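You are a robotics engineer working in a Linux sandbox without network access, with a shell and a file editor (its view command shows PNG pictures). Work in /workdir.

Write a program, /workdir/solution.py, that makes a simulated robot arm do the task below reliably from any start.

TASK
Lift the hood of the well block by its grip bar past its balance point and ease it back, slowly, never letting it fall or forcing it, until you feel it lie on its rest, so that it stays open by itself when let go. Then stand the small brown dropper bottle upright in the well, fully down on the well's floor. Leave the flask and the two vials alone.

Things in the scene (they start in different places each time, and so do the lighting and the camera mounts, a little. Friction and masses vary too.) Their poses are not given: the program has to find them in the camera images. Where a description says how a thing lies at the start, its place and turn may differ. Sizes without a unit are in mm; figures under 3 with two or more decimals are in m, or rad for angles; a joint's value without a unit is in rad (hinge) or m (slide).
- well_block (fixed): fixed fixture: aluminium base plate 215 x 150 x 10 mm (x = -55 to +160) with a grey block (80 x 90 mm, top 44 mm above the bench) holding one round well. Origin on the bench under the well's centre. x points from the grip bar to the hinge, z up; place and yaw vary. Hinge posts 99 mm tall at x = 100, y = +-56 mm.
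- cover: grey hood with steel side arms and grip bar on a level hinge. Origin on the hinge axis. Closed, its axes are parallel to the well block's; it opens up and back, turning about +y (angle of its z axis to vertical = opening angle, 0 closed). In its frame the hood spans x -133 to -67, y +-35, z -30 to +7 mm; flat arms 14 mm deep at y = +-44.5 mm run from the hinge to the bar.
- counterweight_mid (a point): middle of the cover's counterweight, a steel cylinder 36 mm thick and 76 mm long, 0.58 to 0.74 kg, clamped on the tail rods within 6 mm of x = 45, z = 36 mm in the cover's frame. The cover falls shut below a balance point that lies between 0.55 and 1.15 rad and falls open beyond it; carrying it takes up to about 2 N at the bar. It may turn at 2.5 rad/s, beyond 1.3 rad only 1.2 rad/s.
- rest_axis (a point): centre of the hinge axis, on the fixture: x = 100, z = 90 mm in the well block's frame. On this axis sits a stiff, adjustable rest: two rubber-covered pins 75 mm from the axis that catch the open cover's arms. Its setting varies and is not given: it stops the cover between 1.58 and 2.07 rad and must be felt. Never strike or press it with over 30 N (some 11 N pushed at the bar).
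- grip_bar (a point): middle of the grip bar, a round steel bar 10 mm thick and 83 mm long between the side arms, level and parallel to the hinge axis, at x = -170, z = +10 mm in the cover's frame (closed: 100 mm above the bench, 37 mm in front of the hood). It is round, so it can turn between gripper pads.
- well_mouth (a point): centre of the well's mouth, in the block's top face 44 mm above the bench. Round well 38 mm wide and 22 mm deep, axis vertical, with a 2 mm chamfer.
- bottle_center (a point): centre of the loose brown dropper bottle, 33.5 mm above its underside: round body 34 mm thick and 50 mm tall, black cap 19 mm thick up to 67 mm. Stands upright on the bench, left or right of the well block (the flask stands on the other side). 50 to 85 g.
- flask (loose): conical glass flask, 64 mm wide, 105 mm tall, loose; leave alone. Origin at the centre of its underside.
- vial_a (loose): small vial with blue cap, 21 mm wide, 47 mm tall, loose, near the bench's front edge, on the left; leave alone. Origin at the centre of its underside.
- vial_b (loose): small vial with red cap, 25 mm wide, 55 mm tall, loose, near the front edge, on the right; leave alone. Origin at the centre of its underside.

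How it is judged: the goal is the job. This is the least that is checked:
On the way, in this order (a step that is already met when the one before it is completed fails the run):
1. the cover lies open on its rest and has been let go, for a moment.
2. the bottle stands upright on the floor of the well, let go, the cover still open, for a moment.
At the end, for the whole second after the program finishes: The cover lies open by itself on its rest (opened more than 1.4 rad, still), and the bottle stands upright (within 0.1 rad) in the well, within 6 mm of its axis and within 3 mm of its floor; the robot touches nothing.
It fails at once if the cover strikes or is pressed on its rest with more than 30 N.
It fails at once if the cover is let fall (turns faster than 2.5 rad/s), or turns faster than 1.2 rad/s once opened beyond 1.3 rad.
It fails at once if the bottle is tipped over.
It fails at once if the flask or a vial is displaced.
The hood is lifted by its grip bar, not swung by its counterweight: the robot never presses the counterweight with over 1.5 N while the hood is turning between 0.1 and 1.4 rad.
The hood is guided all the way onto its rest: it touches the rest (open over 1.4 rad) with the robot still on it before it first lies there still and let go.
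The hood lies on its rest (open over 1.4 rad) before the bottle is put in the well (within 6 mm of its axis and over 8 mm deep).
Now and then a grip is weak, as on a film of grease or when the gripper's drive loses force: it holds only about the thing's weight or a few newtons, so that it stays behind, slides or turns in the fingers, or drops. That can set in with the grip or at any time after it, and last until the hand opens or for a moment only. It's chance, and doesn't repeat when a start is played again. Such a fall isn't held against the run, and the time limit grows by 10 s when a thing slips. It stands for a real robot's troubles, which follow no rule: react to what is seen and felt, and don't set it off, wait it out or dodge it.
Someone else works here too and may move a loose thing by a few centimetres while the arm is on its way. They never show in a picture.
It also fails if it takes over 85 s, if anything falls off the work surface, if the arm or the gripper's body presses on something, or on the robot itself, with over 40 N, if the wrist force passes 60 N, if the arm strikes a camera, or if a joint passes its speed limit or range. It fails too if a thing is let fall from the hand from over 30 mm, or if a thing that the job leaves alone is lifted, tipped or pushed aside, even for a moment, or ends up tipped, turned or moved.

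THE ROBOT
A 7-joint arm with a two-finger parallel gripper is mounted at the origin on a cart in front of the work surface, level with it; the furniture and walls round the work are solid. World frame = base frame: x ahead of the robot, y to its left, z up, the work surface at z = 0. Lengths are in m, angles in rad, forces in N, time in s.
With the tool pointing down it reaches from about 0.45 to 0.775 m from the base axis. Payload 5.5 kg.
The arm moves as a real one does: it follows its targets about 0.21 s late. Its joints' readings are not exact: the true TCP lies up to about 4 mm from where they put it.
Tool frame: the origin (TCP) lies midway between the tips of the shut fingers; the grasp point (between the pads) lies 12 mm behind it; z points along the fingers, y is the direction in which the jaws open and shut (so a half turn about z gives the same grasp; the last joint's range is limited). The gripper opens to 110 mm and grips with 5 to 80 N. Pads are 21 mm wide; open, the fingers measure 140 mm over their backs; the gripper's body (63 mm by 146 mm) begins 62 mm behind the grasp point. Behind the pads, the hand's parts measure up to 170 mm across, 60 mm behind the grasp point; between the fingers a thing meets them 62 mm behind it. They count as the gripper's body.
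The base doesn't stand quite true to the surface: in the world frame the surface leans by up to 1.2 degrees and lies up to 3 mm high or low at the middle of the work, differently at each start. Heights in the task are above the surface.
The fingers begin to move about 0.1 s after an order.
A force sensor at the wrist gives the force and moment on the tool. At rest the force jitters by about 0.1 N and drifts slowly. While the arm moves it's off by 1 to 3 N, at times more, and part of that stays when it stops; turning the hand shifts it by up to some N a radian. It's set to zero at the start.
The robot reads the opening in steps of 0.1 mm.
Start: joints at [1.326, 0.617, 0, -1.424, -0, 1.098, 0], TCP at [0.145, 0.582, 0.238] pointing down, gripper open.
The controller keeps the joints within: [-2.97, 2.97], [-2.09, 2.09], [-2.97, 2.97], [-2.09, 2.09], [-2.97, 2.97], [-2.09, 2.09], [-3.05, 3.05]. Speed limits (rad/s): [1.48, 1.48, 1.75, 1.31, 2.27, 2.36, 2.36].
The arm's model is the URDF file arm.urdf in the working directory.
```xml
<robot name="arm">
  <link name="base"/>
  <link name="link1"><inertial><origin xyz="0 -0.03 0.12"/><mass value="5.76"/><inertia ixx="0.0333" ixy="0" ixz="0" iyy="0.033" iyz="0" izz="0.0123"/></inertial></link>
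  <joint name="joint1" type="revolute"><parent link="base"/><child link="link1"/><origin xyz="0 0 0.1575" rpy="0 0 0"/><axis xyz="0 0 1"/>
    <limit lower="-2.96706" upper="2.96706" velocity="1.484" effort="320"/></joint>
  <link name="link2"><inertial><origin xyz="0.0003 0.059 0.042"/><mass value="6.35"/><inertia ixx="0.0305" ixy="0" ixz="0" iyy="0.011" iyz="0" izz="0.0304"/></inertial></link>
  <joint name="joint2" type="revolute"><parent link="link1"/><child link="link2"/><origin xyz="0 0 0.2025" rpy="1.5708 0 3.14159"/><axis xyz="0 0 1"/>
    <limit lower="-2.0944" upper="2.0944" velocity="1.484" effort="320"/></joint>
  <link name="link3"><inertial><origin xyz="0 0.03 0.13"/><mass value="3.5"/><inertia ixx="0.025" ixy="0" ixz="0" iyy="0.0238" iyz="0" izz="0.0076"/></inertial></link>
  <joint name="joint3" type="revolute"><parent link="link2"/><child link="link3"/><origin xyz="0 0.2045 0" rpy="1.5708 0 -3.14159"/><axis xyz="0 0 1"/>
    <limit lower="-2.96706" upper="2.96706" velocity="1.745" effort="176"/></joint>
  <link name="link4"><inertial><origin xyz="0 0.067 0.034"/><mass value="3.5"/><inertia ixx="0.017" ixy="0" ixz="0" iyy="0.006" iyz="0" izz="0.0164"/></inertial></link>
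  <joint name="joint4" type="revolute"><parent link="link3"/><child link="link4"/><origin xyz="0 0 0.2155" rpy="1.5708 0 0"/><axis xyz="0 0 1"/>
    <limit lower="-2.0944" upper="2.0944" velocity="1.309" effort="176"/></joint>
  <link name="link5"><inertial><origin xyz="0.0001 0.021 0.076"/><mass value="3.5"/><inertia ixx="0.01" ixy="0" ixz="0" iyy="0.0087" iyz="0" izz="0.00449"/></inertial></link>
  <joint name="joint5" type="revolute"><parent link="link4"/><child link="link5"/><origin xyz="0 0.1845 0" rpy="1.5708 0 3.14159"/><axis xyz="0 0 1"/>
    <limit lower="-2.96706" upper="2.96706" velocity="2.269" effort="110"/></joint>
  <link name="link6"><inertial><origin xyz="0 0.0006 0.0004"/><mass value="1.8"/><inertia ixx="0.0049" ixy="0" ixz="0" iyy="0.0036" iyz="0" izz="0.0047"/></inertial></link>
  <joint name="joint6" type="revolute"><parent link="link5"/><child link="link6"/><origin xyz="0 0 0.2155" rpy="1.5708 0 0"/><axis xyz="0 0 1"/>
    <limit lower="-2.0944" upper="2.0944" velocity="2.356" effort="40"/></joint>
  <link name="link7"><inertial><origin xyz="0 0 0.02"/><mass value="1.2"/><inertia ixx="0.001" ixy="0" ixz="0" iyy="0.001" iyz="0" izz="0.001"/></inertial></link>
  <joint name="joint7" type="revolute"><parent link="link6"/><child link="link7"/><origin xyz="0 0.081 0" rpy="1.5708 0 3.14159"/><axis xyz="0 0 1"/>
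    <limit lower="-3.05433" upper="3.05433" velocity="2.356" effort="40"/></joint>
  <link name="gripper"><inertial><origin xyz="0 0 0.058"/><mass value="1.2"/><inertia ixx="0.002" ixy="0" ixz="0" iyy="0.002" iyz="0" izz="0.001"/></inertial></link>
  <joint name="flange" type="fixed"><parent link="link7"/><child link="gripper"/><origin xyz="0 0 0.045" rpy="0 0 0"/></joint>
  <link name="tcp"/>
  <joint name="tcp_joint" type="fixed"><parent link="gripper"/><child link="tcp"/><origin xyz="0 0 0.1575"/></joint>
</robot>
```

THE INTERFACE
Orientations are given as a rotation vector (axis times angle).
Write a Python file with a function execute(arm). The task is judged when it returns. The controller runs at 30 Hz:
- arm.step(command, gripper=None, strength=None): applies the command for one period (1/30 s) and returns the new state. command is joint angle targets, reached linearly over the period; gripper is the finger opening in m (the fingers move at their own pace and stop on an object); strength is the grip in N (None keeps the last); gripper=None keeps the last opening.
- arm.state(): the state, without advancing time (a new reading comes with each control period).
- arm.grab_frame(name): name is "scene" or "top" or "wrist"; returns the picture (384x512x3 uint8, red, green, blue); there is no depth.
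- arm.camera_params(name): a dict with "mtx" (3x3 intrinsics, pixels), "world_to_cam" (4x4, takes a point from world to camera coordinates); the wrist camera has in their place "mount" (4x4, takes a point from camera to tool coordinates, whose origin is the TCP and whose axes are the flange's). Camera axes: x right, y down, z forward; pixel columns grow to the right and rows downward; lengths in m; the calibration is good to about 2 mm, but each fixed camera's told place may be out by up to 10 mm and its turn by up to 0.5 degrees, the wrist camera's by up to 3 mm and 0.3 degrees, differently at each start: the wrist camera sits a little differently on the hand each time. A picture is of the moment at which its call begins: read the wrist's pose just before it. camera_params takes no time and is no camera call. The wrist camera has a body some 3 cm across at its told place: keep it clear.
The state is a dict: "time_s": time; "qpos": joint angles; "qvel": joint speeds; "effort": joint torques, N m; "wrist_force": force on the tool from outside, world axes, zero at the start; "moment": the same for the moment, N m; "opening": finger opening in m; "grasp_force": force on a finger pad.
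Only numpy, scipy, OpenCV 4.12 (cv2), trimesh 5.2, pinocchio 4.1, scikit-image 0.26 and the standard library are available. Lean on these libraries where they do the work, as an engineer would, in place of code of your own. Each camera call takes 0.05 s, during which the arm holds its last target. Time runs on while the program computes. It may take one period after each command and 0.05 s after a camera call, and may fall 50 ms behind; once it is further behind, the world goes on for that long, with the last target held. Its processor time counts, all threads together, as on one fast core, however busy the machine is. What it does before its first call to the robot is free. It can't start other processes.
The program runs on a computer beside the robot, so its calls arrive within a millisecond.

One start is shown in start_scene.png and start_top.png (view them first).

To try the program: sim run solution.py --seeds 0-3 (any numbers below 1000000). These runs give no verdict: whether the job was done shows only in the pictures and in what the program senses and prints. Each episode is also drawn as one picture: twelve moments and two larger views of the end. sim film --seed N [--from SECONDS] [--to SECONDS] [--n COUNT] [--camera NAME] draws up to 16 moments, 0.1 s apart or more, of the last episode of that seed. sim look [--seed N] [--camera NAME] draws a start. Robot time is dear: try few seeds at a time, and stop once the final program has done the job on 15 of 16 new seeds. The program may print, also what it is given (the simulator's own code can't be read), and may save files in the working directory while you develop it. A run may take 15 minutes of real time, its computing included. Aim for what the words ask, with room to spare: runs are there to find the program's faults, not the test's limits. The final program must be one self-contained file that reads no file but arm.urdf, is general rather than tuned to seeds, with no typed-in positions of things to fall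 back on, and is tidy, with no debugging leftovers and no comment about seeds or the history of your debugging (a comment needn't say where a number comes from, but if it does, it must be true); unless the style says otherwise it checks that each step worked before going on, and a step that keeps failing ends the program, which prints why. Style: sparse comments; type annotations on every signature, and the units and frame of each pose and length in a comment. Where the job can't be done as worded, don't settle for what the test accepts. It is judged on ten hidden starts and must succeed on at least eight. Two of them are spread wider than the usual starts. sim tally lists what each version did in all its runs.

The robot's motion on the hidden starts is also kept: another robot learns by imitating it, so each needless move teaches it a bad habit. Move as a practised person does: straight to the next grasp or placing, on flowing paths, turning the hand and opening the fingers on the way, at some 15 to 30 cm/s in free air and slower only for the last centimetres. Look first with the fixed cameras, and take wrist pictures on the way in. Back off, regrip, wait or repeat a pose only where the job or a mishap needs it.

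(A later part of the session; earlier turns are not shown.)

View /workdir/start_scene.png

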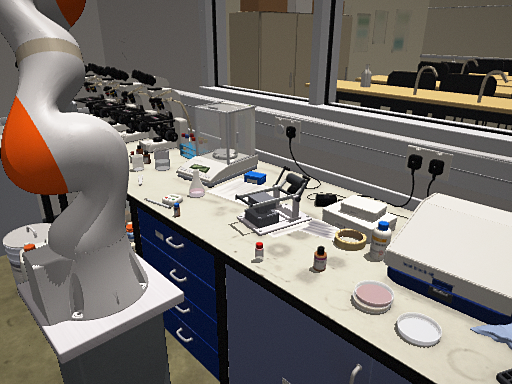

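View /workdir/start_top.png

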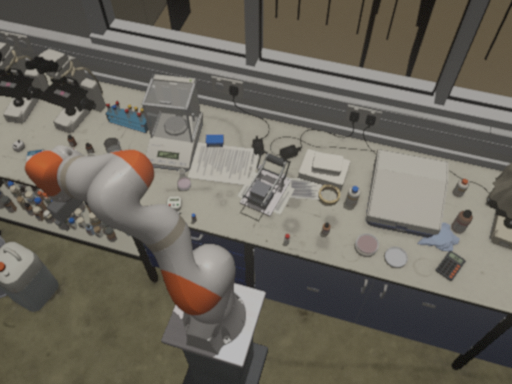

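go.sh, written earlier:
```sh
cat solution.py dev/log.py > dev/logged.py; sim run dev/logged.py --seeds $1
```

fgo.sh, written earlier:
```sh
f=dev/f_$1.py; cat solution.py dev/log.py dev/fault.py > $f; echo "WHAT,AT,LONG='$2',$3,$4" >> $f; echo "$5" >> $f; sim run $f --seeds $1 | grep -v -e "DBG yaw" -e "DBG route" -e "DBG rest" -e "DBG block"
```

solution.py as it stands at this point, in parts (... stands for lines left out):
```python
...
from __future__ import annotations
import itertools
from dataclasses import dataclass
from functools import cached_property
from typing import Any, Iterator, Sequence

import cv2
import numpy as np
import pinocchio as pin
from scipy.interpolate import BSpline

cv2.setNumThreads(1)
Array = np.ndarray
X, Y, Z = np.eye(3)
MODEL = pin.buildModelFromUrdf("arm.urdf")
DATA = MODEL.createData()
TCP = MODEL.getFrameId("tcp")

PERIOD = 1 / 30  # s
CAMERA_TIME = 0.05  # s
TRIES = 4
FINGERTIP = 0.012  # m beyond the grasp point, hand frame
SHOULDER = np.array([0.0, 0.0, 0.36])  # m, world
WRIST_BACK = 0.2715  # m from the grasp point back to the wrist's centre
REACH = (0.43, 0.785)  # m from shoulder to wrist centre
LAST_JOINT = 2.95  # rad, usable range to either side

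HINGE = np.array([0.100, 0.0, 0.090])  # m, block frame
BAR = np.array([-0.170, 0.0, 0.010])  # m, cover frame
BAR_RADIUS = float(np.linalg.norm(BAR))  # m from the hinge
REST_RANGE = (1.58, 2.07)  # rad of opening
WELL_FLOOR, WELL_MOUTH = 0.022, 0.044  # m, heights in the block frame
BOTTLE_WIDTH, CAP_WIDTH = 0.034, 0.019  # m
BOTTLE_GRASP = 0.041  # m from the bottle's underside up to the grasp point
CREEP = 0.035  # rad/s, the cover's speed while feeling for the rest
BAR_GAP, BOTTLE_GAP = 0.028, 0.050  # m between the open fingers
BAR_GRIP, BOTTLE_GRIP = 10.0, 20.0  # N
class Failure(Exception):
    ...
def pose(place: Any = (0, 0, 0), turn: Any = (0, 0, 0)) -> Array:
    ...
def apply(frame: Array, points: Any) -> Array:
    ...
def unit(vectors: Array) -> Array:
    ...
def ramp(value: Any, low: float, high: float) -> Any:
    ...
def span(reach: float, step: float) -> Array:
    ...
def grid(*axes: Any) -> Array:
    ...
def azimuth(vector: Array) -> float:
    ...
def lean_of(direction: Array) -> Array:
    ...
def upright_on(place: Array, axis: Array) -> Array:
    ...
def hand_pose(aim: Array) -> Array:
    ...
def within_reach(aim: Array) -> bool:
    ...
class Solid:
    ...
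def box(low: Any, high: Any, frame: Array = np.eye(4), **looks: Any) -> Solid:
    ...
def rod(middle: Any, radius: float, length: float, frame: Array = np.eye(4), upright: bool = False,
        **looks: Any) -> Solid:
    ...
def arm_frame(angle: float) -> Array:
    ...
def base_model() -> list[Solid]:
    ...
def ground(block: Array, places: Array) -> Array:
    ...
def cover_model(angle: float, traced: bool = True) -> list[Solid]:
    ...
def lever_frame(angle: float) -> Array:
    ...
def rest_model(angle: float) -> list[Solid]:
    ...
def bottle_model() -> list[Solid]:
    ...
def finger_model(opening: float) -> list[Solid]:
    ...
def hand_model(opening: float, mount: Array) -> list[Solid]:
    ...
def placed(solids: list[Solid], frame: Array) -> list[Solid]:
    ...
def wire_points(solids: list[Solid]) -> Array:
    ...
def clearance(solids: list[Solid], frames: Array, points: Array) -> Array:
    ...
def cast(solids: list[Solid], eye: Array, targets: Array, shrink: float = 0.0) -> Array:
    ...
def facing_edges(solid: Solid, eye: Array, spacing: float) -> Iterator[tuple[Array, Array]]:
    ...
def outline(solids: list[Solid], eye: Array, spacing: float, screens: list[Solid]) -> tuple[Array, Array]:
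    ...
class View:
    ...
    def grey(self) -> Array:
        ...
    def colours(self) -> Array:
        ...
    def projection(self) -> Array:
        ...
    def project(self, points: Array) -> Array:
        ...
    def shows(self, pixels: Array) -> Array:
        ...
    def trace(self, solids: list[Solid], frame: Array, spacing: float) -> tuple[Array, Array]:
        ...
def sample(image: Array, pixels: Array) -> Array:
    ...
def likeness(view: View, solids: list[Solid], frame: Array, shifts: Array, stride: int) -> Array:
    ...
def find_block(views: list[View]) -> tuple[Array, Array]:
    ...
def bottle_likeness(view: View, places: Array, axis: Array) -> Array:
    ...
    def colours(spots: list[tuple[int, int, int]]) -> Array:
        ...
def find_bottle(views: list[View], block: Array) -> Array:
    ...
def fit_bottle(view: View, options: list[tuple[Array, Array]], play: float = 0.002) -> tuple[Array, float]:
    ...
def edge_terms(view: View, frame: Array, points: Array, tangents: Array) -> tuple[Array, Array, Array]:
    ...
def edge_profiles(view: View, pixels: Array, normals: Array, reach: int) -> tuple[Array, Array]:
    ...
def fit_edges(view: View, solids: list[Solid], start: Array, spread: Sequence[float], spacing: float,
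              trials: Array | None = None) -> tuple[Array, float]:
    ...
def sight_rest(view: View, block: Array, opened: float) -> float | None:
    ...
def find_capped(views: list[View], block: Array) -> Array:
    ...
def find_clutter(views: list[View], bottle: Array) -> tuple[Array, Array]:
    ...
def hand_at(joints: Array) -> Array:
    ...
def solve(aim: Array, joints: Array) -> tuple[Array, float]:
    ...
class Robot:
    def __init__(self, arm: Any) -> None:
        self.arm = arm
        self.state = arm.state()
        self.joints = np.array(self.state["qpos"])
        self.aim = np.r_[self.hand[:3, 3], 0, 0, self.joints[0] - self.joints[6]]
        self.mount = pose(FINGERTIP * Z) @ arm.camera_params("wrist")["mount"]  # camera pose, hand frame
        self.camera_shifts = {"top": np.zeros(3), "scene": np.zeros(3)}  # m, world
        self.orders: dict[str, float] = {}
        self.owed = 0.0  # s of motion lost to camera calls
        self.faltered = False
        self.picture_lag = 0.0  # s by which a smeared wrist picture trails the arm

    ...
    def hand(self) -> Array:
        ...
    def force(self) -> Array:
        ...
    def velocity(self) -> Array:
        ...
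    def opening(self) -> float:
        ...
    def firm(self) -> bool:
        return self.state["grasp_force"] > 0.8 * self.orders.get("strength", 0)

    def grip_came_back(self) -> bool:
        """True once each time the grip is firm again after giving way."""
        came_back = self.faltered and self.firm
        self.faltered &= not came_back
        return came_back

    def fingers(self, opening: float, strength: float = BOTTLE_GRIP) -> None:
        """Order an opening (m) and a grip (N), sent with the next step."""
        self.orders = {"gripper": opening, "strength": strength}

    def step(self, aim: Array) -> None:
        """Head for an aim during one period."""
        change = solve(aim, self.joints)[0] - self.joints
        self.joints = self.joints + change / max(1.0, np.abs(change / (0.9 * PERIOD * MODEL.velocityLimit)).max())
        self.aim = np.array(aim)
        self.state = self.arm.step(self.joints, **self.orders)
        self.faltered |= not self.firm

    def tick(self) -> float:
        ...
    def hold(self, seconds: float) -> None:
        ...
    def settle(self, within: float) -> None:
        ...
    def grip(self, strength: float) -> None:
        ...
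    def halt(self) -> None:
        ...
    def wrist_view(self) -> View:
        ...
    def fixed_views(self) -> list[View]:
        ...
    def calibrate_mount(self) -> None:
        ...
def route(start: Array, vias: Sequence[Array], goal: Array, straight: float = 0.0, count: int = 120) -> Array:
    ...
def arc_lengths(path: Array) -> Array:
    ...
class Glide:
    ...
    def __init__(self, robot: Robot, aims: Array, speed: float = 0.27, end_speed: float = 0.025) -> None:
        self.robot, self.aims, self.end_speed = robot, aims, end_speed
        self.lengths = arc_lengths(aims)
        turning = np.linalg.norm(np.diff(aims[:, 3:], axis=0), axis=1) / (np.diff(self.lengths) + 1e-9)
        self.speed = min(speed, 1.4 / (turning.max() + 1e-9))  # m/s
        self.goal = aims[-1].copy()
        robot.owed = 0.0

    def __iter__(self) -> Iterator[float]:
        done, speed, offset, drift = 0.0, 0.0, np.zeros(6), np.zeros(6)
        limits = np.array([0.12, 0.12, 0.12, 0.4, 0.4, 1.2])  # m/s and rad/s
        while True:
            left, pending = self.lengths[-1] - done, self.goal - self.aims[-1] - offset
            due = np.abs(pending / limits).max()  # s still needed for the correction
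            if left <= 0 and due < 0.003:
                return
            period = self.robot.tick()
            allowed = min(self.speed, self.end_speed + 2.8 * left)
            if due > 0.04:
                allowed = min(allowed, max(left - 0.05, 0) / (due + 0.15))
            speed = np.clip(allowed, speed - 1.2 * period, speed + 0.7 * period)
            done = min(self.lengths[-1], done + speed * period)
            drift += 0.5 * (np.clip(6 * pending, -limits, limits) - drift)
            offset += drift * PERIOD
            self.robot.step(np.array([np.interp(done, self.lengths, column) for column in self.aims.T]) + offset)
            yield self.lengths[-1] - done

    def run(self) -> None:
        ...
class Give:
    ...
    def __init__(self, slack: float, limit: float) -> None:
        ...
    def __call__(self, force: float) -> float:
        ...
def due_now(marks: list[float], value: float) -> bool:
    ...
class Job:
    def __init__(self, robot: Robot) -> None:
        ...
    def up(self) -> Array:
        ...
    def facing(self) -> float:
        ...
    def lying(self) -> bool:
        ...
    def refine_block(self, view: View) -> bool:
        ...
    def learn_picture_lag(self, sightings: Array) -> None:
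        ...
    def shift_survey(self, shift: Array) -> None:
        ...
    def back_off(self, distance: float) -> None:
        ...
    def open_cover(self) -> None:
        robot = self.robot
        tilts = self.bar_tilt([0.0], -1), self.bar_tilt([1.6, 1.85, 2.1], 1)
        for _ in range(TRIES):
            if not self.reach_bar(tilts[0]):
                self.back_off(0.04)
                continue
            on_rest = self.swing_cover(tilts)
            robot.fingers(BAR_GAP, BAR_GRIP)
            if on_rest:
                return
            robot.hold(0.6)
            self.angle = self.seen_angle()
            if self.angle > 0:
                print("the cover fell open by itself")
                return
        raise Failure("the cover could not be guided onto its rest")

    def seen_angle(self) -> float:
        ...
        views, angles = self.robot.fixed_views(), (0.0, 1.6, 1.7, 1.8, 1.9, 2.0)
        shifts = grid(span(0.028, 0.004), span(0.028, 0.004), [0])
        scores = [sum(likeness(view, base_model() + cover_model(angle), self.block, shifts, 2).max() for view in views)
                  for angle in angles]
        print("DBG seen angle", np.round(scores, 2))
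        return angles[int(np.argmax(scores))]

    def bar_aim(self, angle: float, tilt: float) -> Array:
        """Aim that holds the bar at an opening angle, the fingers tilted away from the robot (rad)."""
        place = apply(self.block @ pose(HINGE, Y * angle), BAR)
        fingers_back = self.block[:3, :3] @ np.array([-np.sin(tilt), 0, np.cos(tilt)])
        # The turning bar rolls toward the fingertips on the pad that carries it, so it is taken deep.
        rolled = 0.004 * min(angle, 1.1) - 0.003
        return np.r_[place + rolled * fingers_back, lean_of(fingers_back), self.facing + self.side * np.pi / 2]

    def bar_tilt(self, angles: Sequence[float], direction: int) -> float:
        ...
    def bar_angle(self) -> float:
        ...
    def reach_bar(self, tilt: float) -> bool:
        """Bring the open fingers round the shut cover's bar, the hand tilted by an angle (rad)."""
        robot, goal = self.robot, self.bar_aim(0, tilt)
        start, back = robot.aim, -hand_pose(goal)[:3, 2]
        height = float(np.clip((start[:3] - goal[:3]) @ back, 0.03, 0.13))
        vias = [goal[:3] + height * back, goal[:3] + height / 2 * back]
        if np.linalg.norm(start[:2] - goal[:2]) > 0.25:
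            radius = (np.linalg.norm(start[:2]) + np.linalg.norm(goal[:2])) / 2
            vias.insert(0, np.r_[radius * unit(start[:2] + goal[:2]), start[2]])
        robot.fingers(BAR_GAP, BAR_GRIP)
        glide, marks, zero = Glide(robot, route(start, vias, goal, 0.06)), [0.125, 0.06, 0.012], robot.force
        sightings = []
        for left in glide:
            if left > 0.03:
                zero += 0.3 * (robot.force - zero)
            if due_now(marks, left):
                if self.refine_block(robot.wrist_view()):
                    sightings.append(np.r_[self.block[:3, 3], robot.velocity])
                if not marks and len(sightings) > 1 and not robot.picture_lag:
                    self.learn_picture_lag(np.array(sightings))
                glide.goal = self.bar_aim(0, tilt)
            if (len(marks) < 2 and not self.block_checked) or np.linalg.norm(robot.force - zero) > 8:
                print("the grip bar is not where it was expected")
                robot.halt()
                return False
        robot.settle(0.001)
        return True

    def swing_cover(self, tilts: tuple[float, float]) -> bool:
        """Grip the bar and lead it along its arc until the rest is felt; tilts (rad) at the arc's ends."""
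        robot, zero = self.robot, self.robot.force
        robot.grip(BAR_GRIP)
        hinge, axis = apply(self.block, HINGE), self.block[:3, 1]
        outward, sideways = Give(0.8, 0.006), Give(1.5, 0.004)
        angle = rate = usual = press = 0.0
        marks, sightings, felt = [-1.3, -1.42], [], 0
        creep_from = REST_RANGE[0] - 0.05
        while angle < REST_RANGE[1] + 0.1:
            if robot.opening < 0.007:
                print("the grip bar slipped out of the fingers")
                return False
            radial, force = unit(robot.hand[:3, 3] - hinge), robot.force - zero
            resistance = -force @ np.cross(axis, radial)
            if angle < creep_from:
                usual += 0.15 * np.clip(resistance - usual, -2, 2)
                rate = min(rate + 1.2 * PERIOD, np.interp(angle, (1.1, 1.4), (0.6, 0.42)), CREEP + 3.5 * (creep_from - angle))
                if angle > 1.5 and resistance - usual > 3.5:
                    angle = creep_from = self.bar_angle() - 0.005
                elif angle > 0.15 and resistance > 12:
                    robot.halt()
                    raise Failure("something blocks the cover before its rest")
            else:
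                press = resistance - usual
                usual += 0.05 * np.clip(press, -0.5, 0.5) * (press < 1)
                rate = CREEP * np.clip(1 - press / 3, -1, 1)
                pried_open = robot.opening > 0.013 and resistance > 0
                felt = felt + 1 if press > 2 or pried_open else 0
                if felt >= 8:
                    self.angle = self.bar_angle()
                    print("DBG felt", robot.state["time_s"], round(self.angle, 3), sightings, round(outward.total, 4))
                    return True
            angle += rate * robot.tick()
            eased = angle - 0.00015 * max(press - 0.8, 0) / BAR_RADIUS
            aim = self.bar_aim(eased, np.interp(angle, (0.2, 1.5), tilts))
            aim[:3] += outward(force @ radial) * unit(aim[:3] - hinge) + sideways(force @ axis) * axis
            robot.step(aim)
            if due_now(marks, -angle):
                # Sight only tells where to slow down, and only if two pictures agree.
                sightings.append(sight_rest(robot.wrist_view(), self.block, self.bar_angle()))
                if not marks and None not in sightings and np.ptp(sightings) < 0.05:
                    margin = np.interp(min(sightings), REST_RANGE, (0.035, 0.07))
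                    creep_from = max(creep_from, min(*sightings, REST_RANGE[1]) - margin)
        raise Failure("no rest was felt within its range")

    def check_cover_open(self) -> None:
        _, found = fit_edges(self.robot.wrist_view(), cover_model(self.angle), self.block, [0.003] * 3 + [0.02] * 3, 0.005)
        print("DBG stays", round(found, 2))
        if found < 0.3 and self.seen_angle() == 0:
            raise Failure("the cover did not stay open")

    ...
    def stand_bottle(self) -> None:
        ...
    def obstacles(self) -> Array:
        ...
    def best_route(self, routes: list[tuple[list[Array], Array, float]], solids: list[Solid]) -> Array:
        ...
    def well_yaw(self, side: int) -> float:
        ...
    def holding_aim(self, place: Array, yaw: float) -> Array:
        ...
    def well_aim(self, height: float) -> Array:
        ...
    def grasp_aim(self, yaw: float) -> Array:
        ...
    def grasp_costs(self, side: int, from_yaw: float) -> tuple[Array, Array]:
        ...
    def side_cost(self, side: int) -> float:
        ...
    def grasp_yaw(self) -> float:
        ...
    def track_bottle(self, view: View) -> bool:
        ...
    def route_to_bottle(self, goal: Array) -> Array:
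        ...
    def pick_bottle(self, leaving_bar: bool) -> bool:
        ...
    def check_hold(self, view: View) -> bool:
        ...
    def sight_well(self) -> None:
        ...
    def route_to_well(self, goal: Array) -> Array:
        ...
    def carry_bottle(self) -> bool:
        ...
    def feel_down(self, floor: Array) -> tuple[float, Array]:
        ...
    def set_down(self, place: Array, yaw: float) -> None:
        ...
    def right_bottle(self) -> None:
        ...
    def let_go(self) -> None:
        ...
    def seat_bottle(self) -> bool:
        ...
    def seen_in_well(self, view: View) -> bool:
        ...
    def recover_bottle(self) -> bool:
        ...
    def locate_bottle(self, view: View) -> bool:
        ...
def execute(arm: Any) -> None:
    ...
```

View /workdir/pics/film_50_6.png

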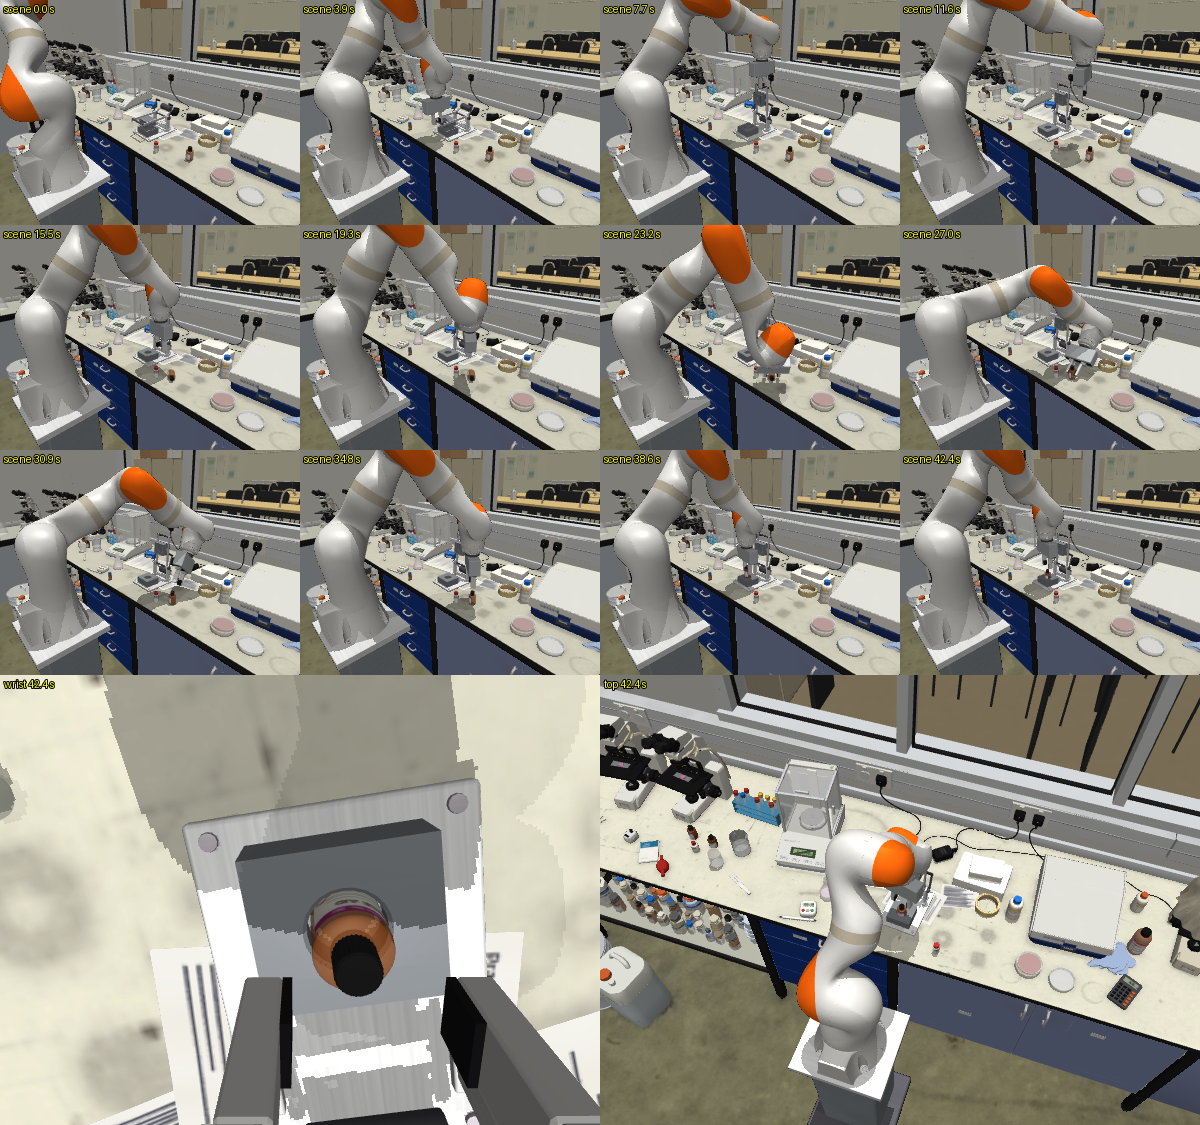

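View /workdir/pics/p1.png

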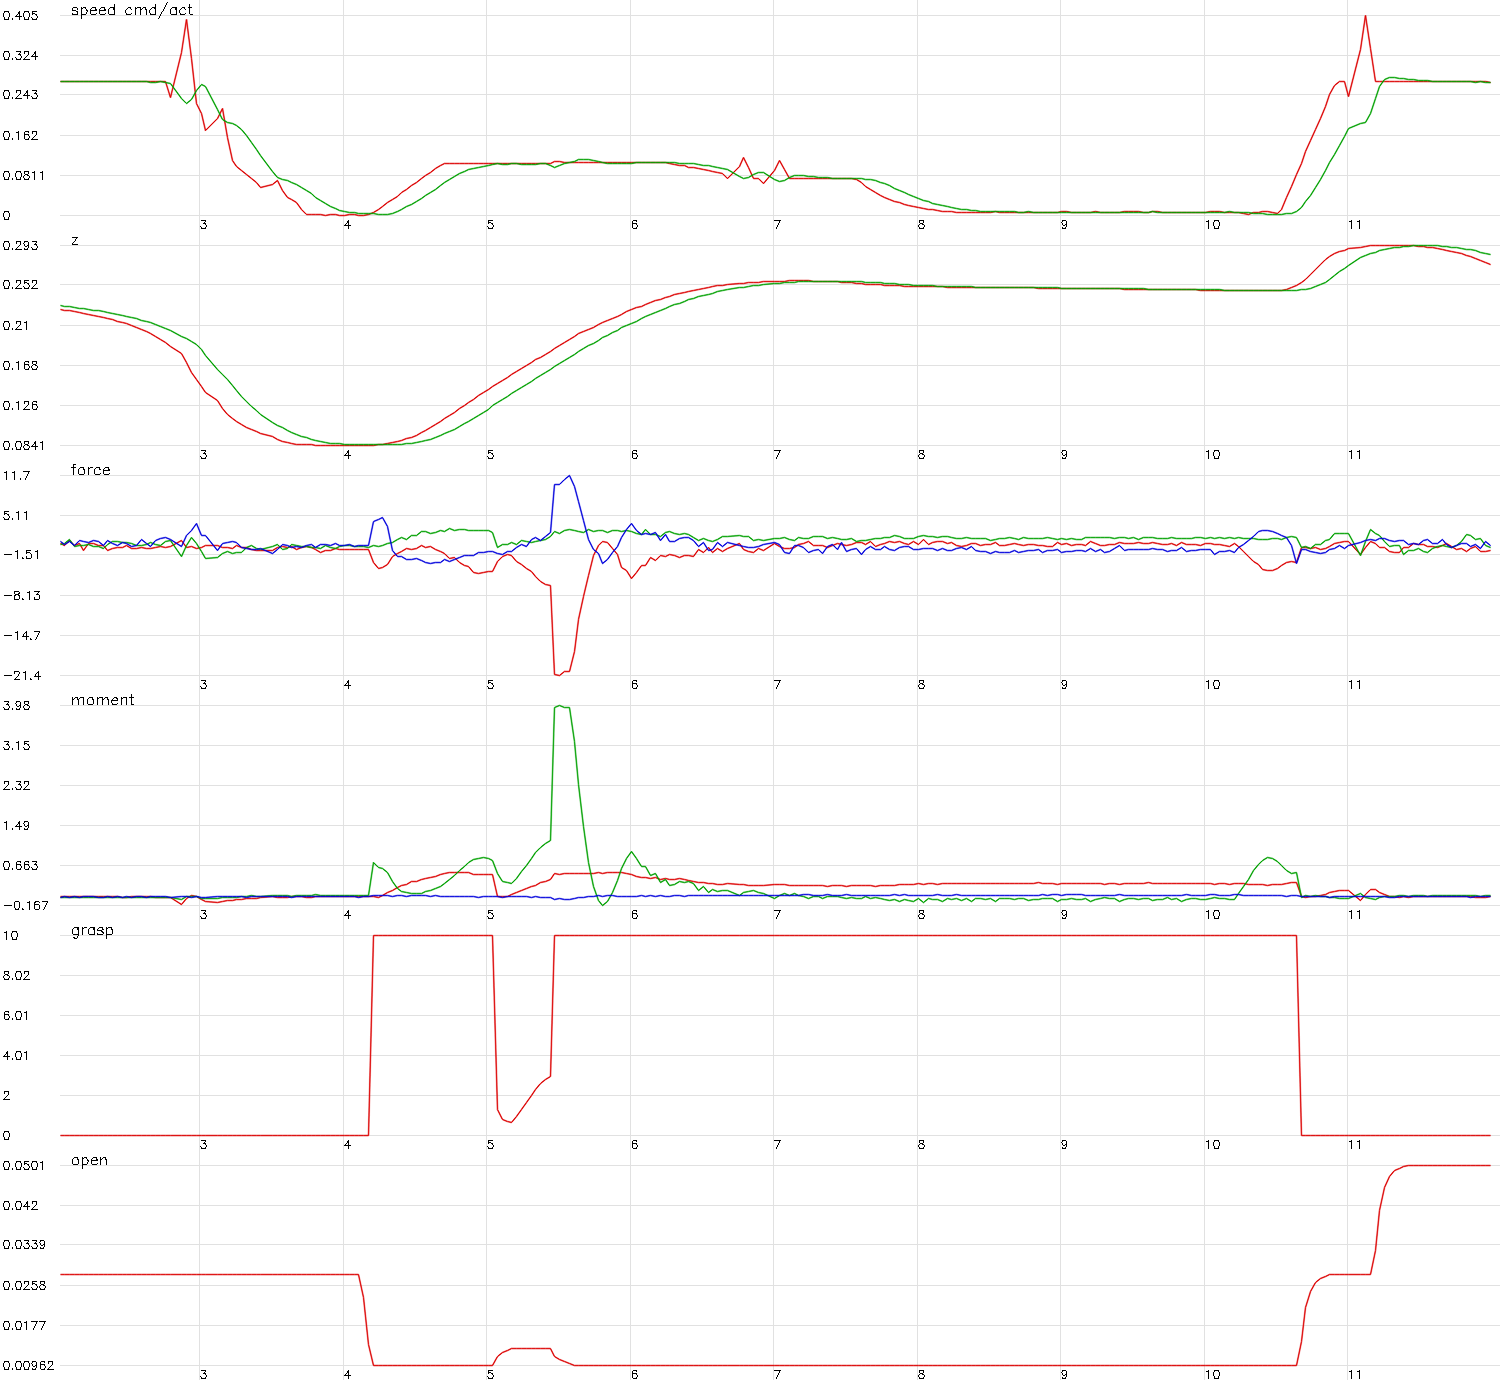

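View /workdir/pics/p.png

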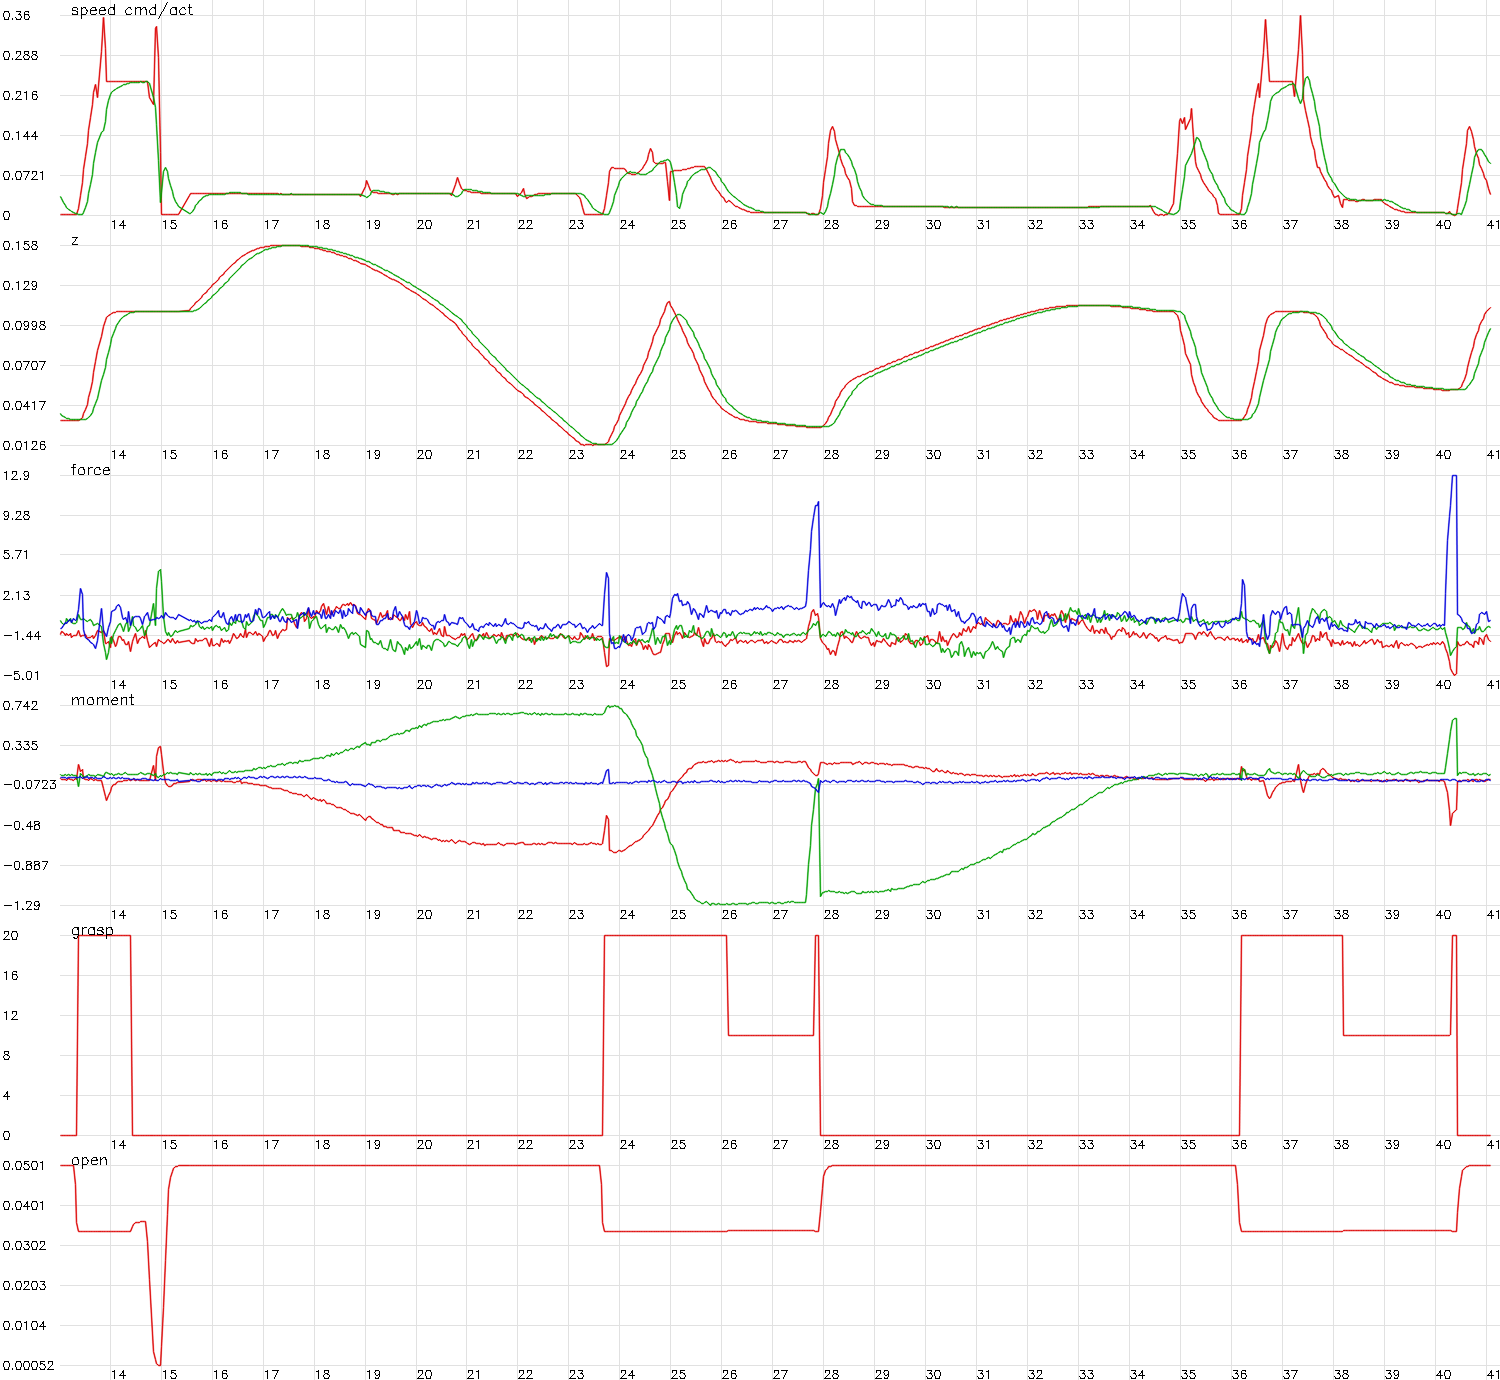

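```bash
cd /workdir; python - <<'E'
s=open('solution.py').read()
def R(a,b):
    global s
    assert s.count(a)==1,a; s=s.replace(a,b)
def B(a,b,new):
    global s
    i=s.index(a); j=s.index(b,i); s=s[:i]+new+s[j:]
R('''        self.speed = min(speed, 1.4 / (turning.max() + 1e-9))  # m/s
''','''        self.speeds = np.minimum(speed, 1.3 / (maximum_filter1d(turning, 15) + 1e-9))  # m/s along the route
''')
R("allowed = min(self.speed, self.end_speed + 2.8 * left)","allowed = min(np.interp(done, self.lengths[1:], self.speeds), self.end_speed + 2.8 * left)")
R("from scipy.interpolate import BSpline\n","from scipy.interpolate import BSpline\nfrom scipy.ndimage import maximum_filter1d\n")
R("0.9 * PERIOD * MODEL","0.85 * PERIOD * MODEL")
B("    def fingers(self","    def step(",'''    def fingers(self, opening: float, strength: float | None = None) -> None:
        """Order an opening (m) and perhaps a new grip (N), sent with the next step."""
        self.orders = {"gripper": opening, "strength": strength or self.orders["strength"]}

''')
R('''self.orders: dict[str, float] = {}''','''self.orders = {"gripper": self.opening, "strength": BAR_GRIP}''')
R('''self.orders.get("strength", 0)''','''self.orders["strength"]''')
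s=s.replace("robot.fingers(BAR_GAP, BAR_GRIP)","robot.fingers(BAR_GAP)")
R("len(sightings) > 1 and not robot.picture_lag","len(sightings) == 3 and not robot.picture_lag")
B("            if on_rest:","    def bar_aim",'''            robot.hold(0.07 if on_rest else 0.25)
            if on_rest:
                return
            if self.bar_angle() > BALANCE_RANGE[0]:
                self.angle = self.settled_angle()
                if self.angle > 0:
                    print("the cover fell open by itself")
                    return
        raise Failure("the cover could not be guided onto its rest")

    def settled_angle(self) -> float:
        """Rough opening (rad) of the free cover once the fixed cameras show it shut or on its rest."""
        angles = (0.0, 0.5, 0.8, 1.1, 1.6, 1.7, 1.8, 1.9, 2.0)
        shifts = grid(span(0.02, 0.004), span(0.02, 0.004), [0])
        for _ in range(TRIES):
            self.robot.hold(0.4)
            views = self.robot.fixed_views()
            scores = [sum(likeness(view, base_model() + cover_model(angle), self.block, shifts, 2).max() for view in views)
                      for angle in angles]
            print("DBG seen angle", np.round(scores, 2))
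            angle = angles[int(np.argmax(scores))]
            if not 0 < angle < REST_RANGE[0]:
                return angle
        raise Failure("the cover hangs half open")

''')
R("self.seen_angle() == 0","self.settled_angle() == 0")
R("REST_RANGE = (1.58, 2.07)  # rad of opening","BALANCE_RANGE, REST_RANGE = (0.55, 1.15), (1.58, 2.07)  # rad of opening")
R('''                print("the grip bar slipped out of the fingers")
''','''                print("the grip bar slipped out of the fingers")
                robot.halt()
''')
open('solution.py','w').write(s)
E
sed -i 's/else .013/else .03/' dev/fault.py
sh dev/fgo.sh 22 bar 0.5 0.3 > o1 & sh dev/fgo.sh 23 bar 1.2 0.5 > o2 &
sh dev/fgo.sh 24 bar 99 0 "
_w=Job.well_aim; _c=[0]; _fd=Job.feel_down
def _w2(s,h): return _w(s,h)+(np.array([.002,.0035,0,0,0,0]) if not _c[0] else 0)
def _fd2(s,f): _c[0]=1; return _fd(s,f)
Job.well_aim=_w2; Job.feel_down=_fd2" > o3 & sh dev/fgo.sh 8 bottle 2.35 0.3 > o4; wait; cat o1 o2 o3 o4; rm o?
```

```text
seed 22: ran (23.57 s, 0.2 s of it while the program computed)
  peaks (forces smoothed over 0.04 s; joint_speed as a share of its limit): {'wrist_N': 15.39, 'joint_speed': 0.41}
  printed:
    DBG survey [0.521 0.343 0.   ] 406 1
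    DBG lag 0.0
    the grip bar slipped out of the fingers
    DBG lag 0.0027
    DBG felt 13.55 1.88 [1.8699999999999921, 1.8699999999999921] 0.0005
    DBG stays 0.59
    DBG bottle 15.2667 [532.2, 354.5, -4.1] 0.99
    DBG bottle 15.5167 [532.0, 354.2, -3.6] 0.97
    DBG bottle 15.7333 [532.1, 354.0, -3.4] 0.96
    DBG held 17.1833 [ 0.6 -0.2 41.9] 0.0 0.86 0.86
    DBG held 18.3 [ 0.8 -0.4 42.2] 0.001 0.89 0.89
    DBG held 19.1167 [ 0.8 -0.5 42.3] 0.002 0.85 0.85
    DBG held 19.3333 [ 0.9 -0.5 42.3] 0.002 0.87 0.87
    DBG down 21.45 -0.0013 4 [-3.4  0.1 -0. ]
    DBG final [ 0.6  0.2 19.6] 0.75 0.8
    done: the cover lies on its rest and the bottle stands in the well
    log 0.160375
seed 22 drawn, picture: /workdir/pics/film_53_22.png
1 run
seed 23: stopped at 6.52 s: the force at the wrist passed 60 N (6.52 s, 0.2 s of it while the program computed)
  peaks (forces smoothed over 0.04 s; joint_speed as a share of its limit): {'wrist_N': 60.62, 'joint_speed': 0.37}; upsets: ['bottle was moved 27 mm at 2.0 s']
  printed:
    DBG survey [0.542 0.252 0.   ] 493 1
    DBG lag 0.0
    log 0.173874
seed 23 drawn, picture: /workdir/pics/film_54_23.png
1 run
seed 24: ran (22.97 s, 0.2 s of it while the program computed)
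  peaks (forces smoothed over 0.04 s; joint_speed as a share of its limit): {'wrist_N': 17.47, 'joint_speed': 0.57}; upsets: ['bottle was moved 35 mm at 12.8 s']
  printed:
    DBG survey [0.514 0.434 0.   ] 415 1
    DBG lag 0.0
    DBG felt 10.7333 1.792 [1.779999999999994, 1.7899999999999938] 0.0019
    DBG stays 0.5
    DBG bottle 12.95 [499.9, 418.6, 5.7] 0.83
    DBG bottle 13.2667 [499.6, 418.6, 7.8] 0.84
    DBG bottle 13.55 [499.6, 418.5, 8.2] 0.9
    DBG held 15.0 [ 1.2 -0.2 42.6] -0.0 0.75 0.75
    DBG held 16.6833 [ 1.4 -0.4 43.2] 0.001 0.73 0.73
    DBG held 17.5 [ 1.4 -0.6 43.2] 0.002 0.79 0.79
    DBG down 18.5167 0.0194 12 [-3.6 -6.7 -0.1]
    DBG held 18.5167 [ 2.3 -0.5 42.1] 0.004 0.75 0.75
    the bottle caught on the well's mouth
    DBG held 19.0333 [ 1.9 -0.6 41.5] 0.005 0.8 0.8
    DBG down 20.85 -0.0001 4 [-0.9  2.9  0. ]
    DBG final [-0.6  0.4 22. ] 0.8 0.79
    done: the cover lies on its rest and the bottle stands in the well
    log 0.122249
seed 24 drawn, picture: /workdir/pics/film_52_24.png
1 run
seed 8: ran (24.81 s, 0.21 s of it while the program computed)
  peaks (forces smoothed over 0.04 s; joint_speed as a share of its limit): {'wrist_N': 18.61, 'joint_speed': 0.57}; upsets: ['bottle was moved 16 mm at 12.3 s']
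  printed:
    DBG survey [ 0.486 -0.28   0.   ] 330 1
    DBG lag 0.0003
    DBG felt 10.1083 1.835 [1.829999999999993, 1.829999999999993] 0.0009
    DBG stays 0.55
    DBG bottle 12.0917 [488.6, -278.4, 3.2] 0.84
    DBG bottle 12.3417 [497.1, -266.2, 0.8] 0.94
    DBG bottle 12.6917 [496.8, -266.7, -1.1] 0.86
    DBG held 14.1083 [ 0.8 -0.2 41.3] 0.0 0.77 0.77
    DBG held 15.4917 [ 0.9 -0.5 41.5] 0.001 0.82 0.82
    DBG held 16.3083 [14.2  0.2 43.2] -0.083 0.33 0.44
    DBG held 16.5917 [ 9.2 -0.4 44.4] -0.154 0.42 0.53
    DBG down 17.0417 0.0251 12 [ 2.  -1.3  0. ]
    DBG held 17.0417 [ 9.4 -0.6 44.1] -0.153 0.48 0.48
    the bottle caught on the well's mouth
    DBG held 17.525 [ 3.5 -0.3 64.1] 0.069 0.26 0.36
    DBG down 19.075 0.0246 12 [ 2.3  0.4 -0. ]
    DBG held 19.075 [ 8.2 -0.3 44.3] -0.153 0.36 0.36
    the bottle caught on the well's mouth
    DBG held 19.425 [ 3.4  0.1 59.6] 0.019 0.3 0.49
    DBG down 20.7417 0.0127 12 [ 1.6 -0.9  0. ]
    DBG held 20.7417 [ 2.6  0.4 59.7] 0.019 0.41 0.41
    the bottle caught on the well's mouth
    DBG held 21.425 [ 3.5  0.2 59.6] 0.019 0.65 0.65
    DBG down 22.675 0.0122 12 [-8.1  1.1 -0. ]
    DBG held 22.675 [ 2.9 -0.1 59.5] 0.019 0.48 0.48
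    the bottle caught on the well's mouth
    DBG held 23.3583 [ 2.5  0.1 59.5] 0.019 0.62 0.62
    stopped: the bottle will not go down into the well
    log 0.135405
seed 8 drawn, picture: /workdir/pics/film_55_8.png
1 run
```

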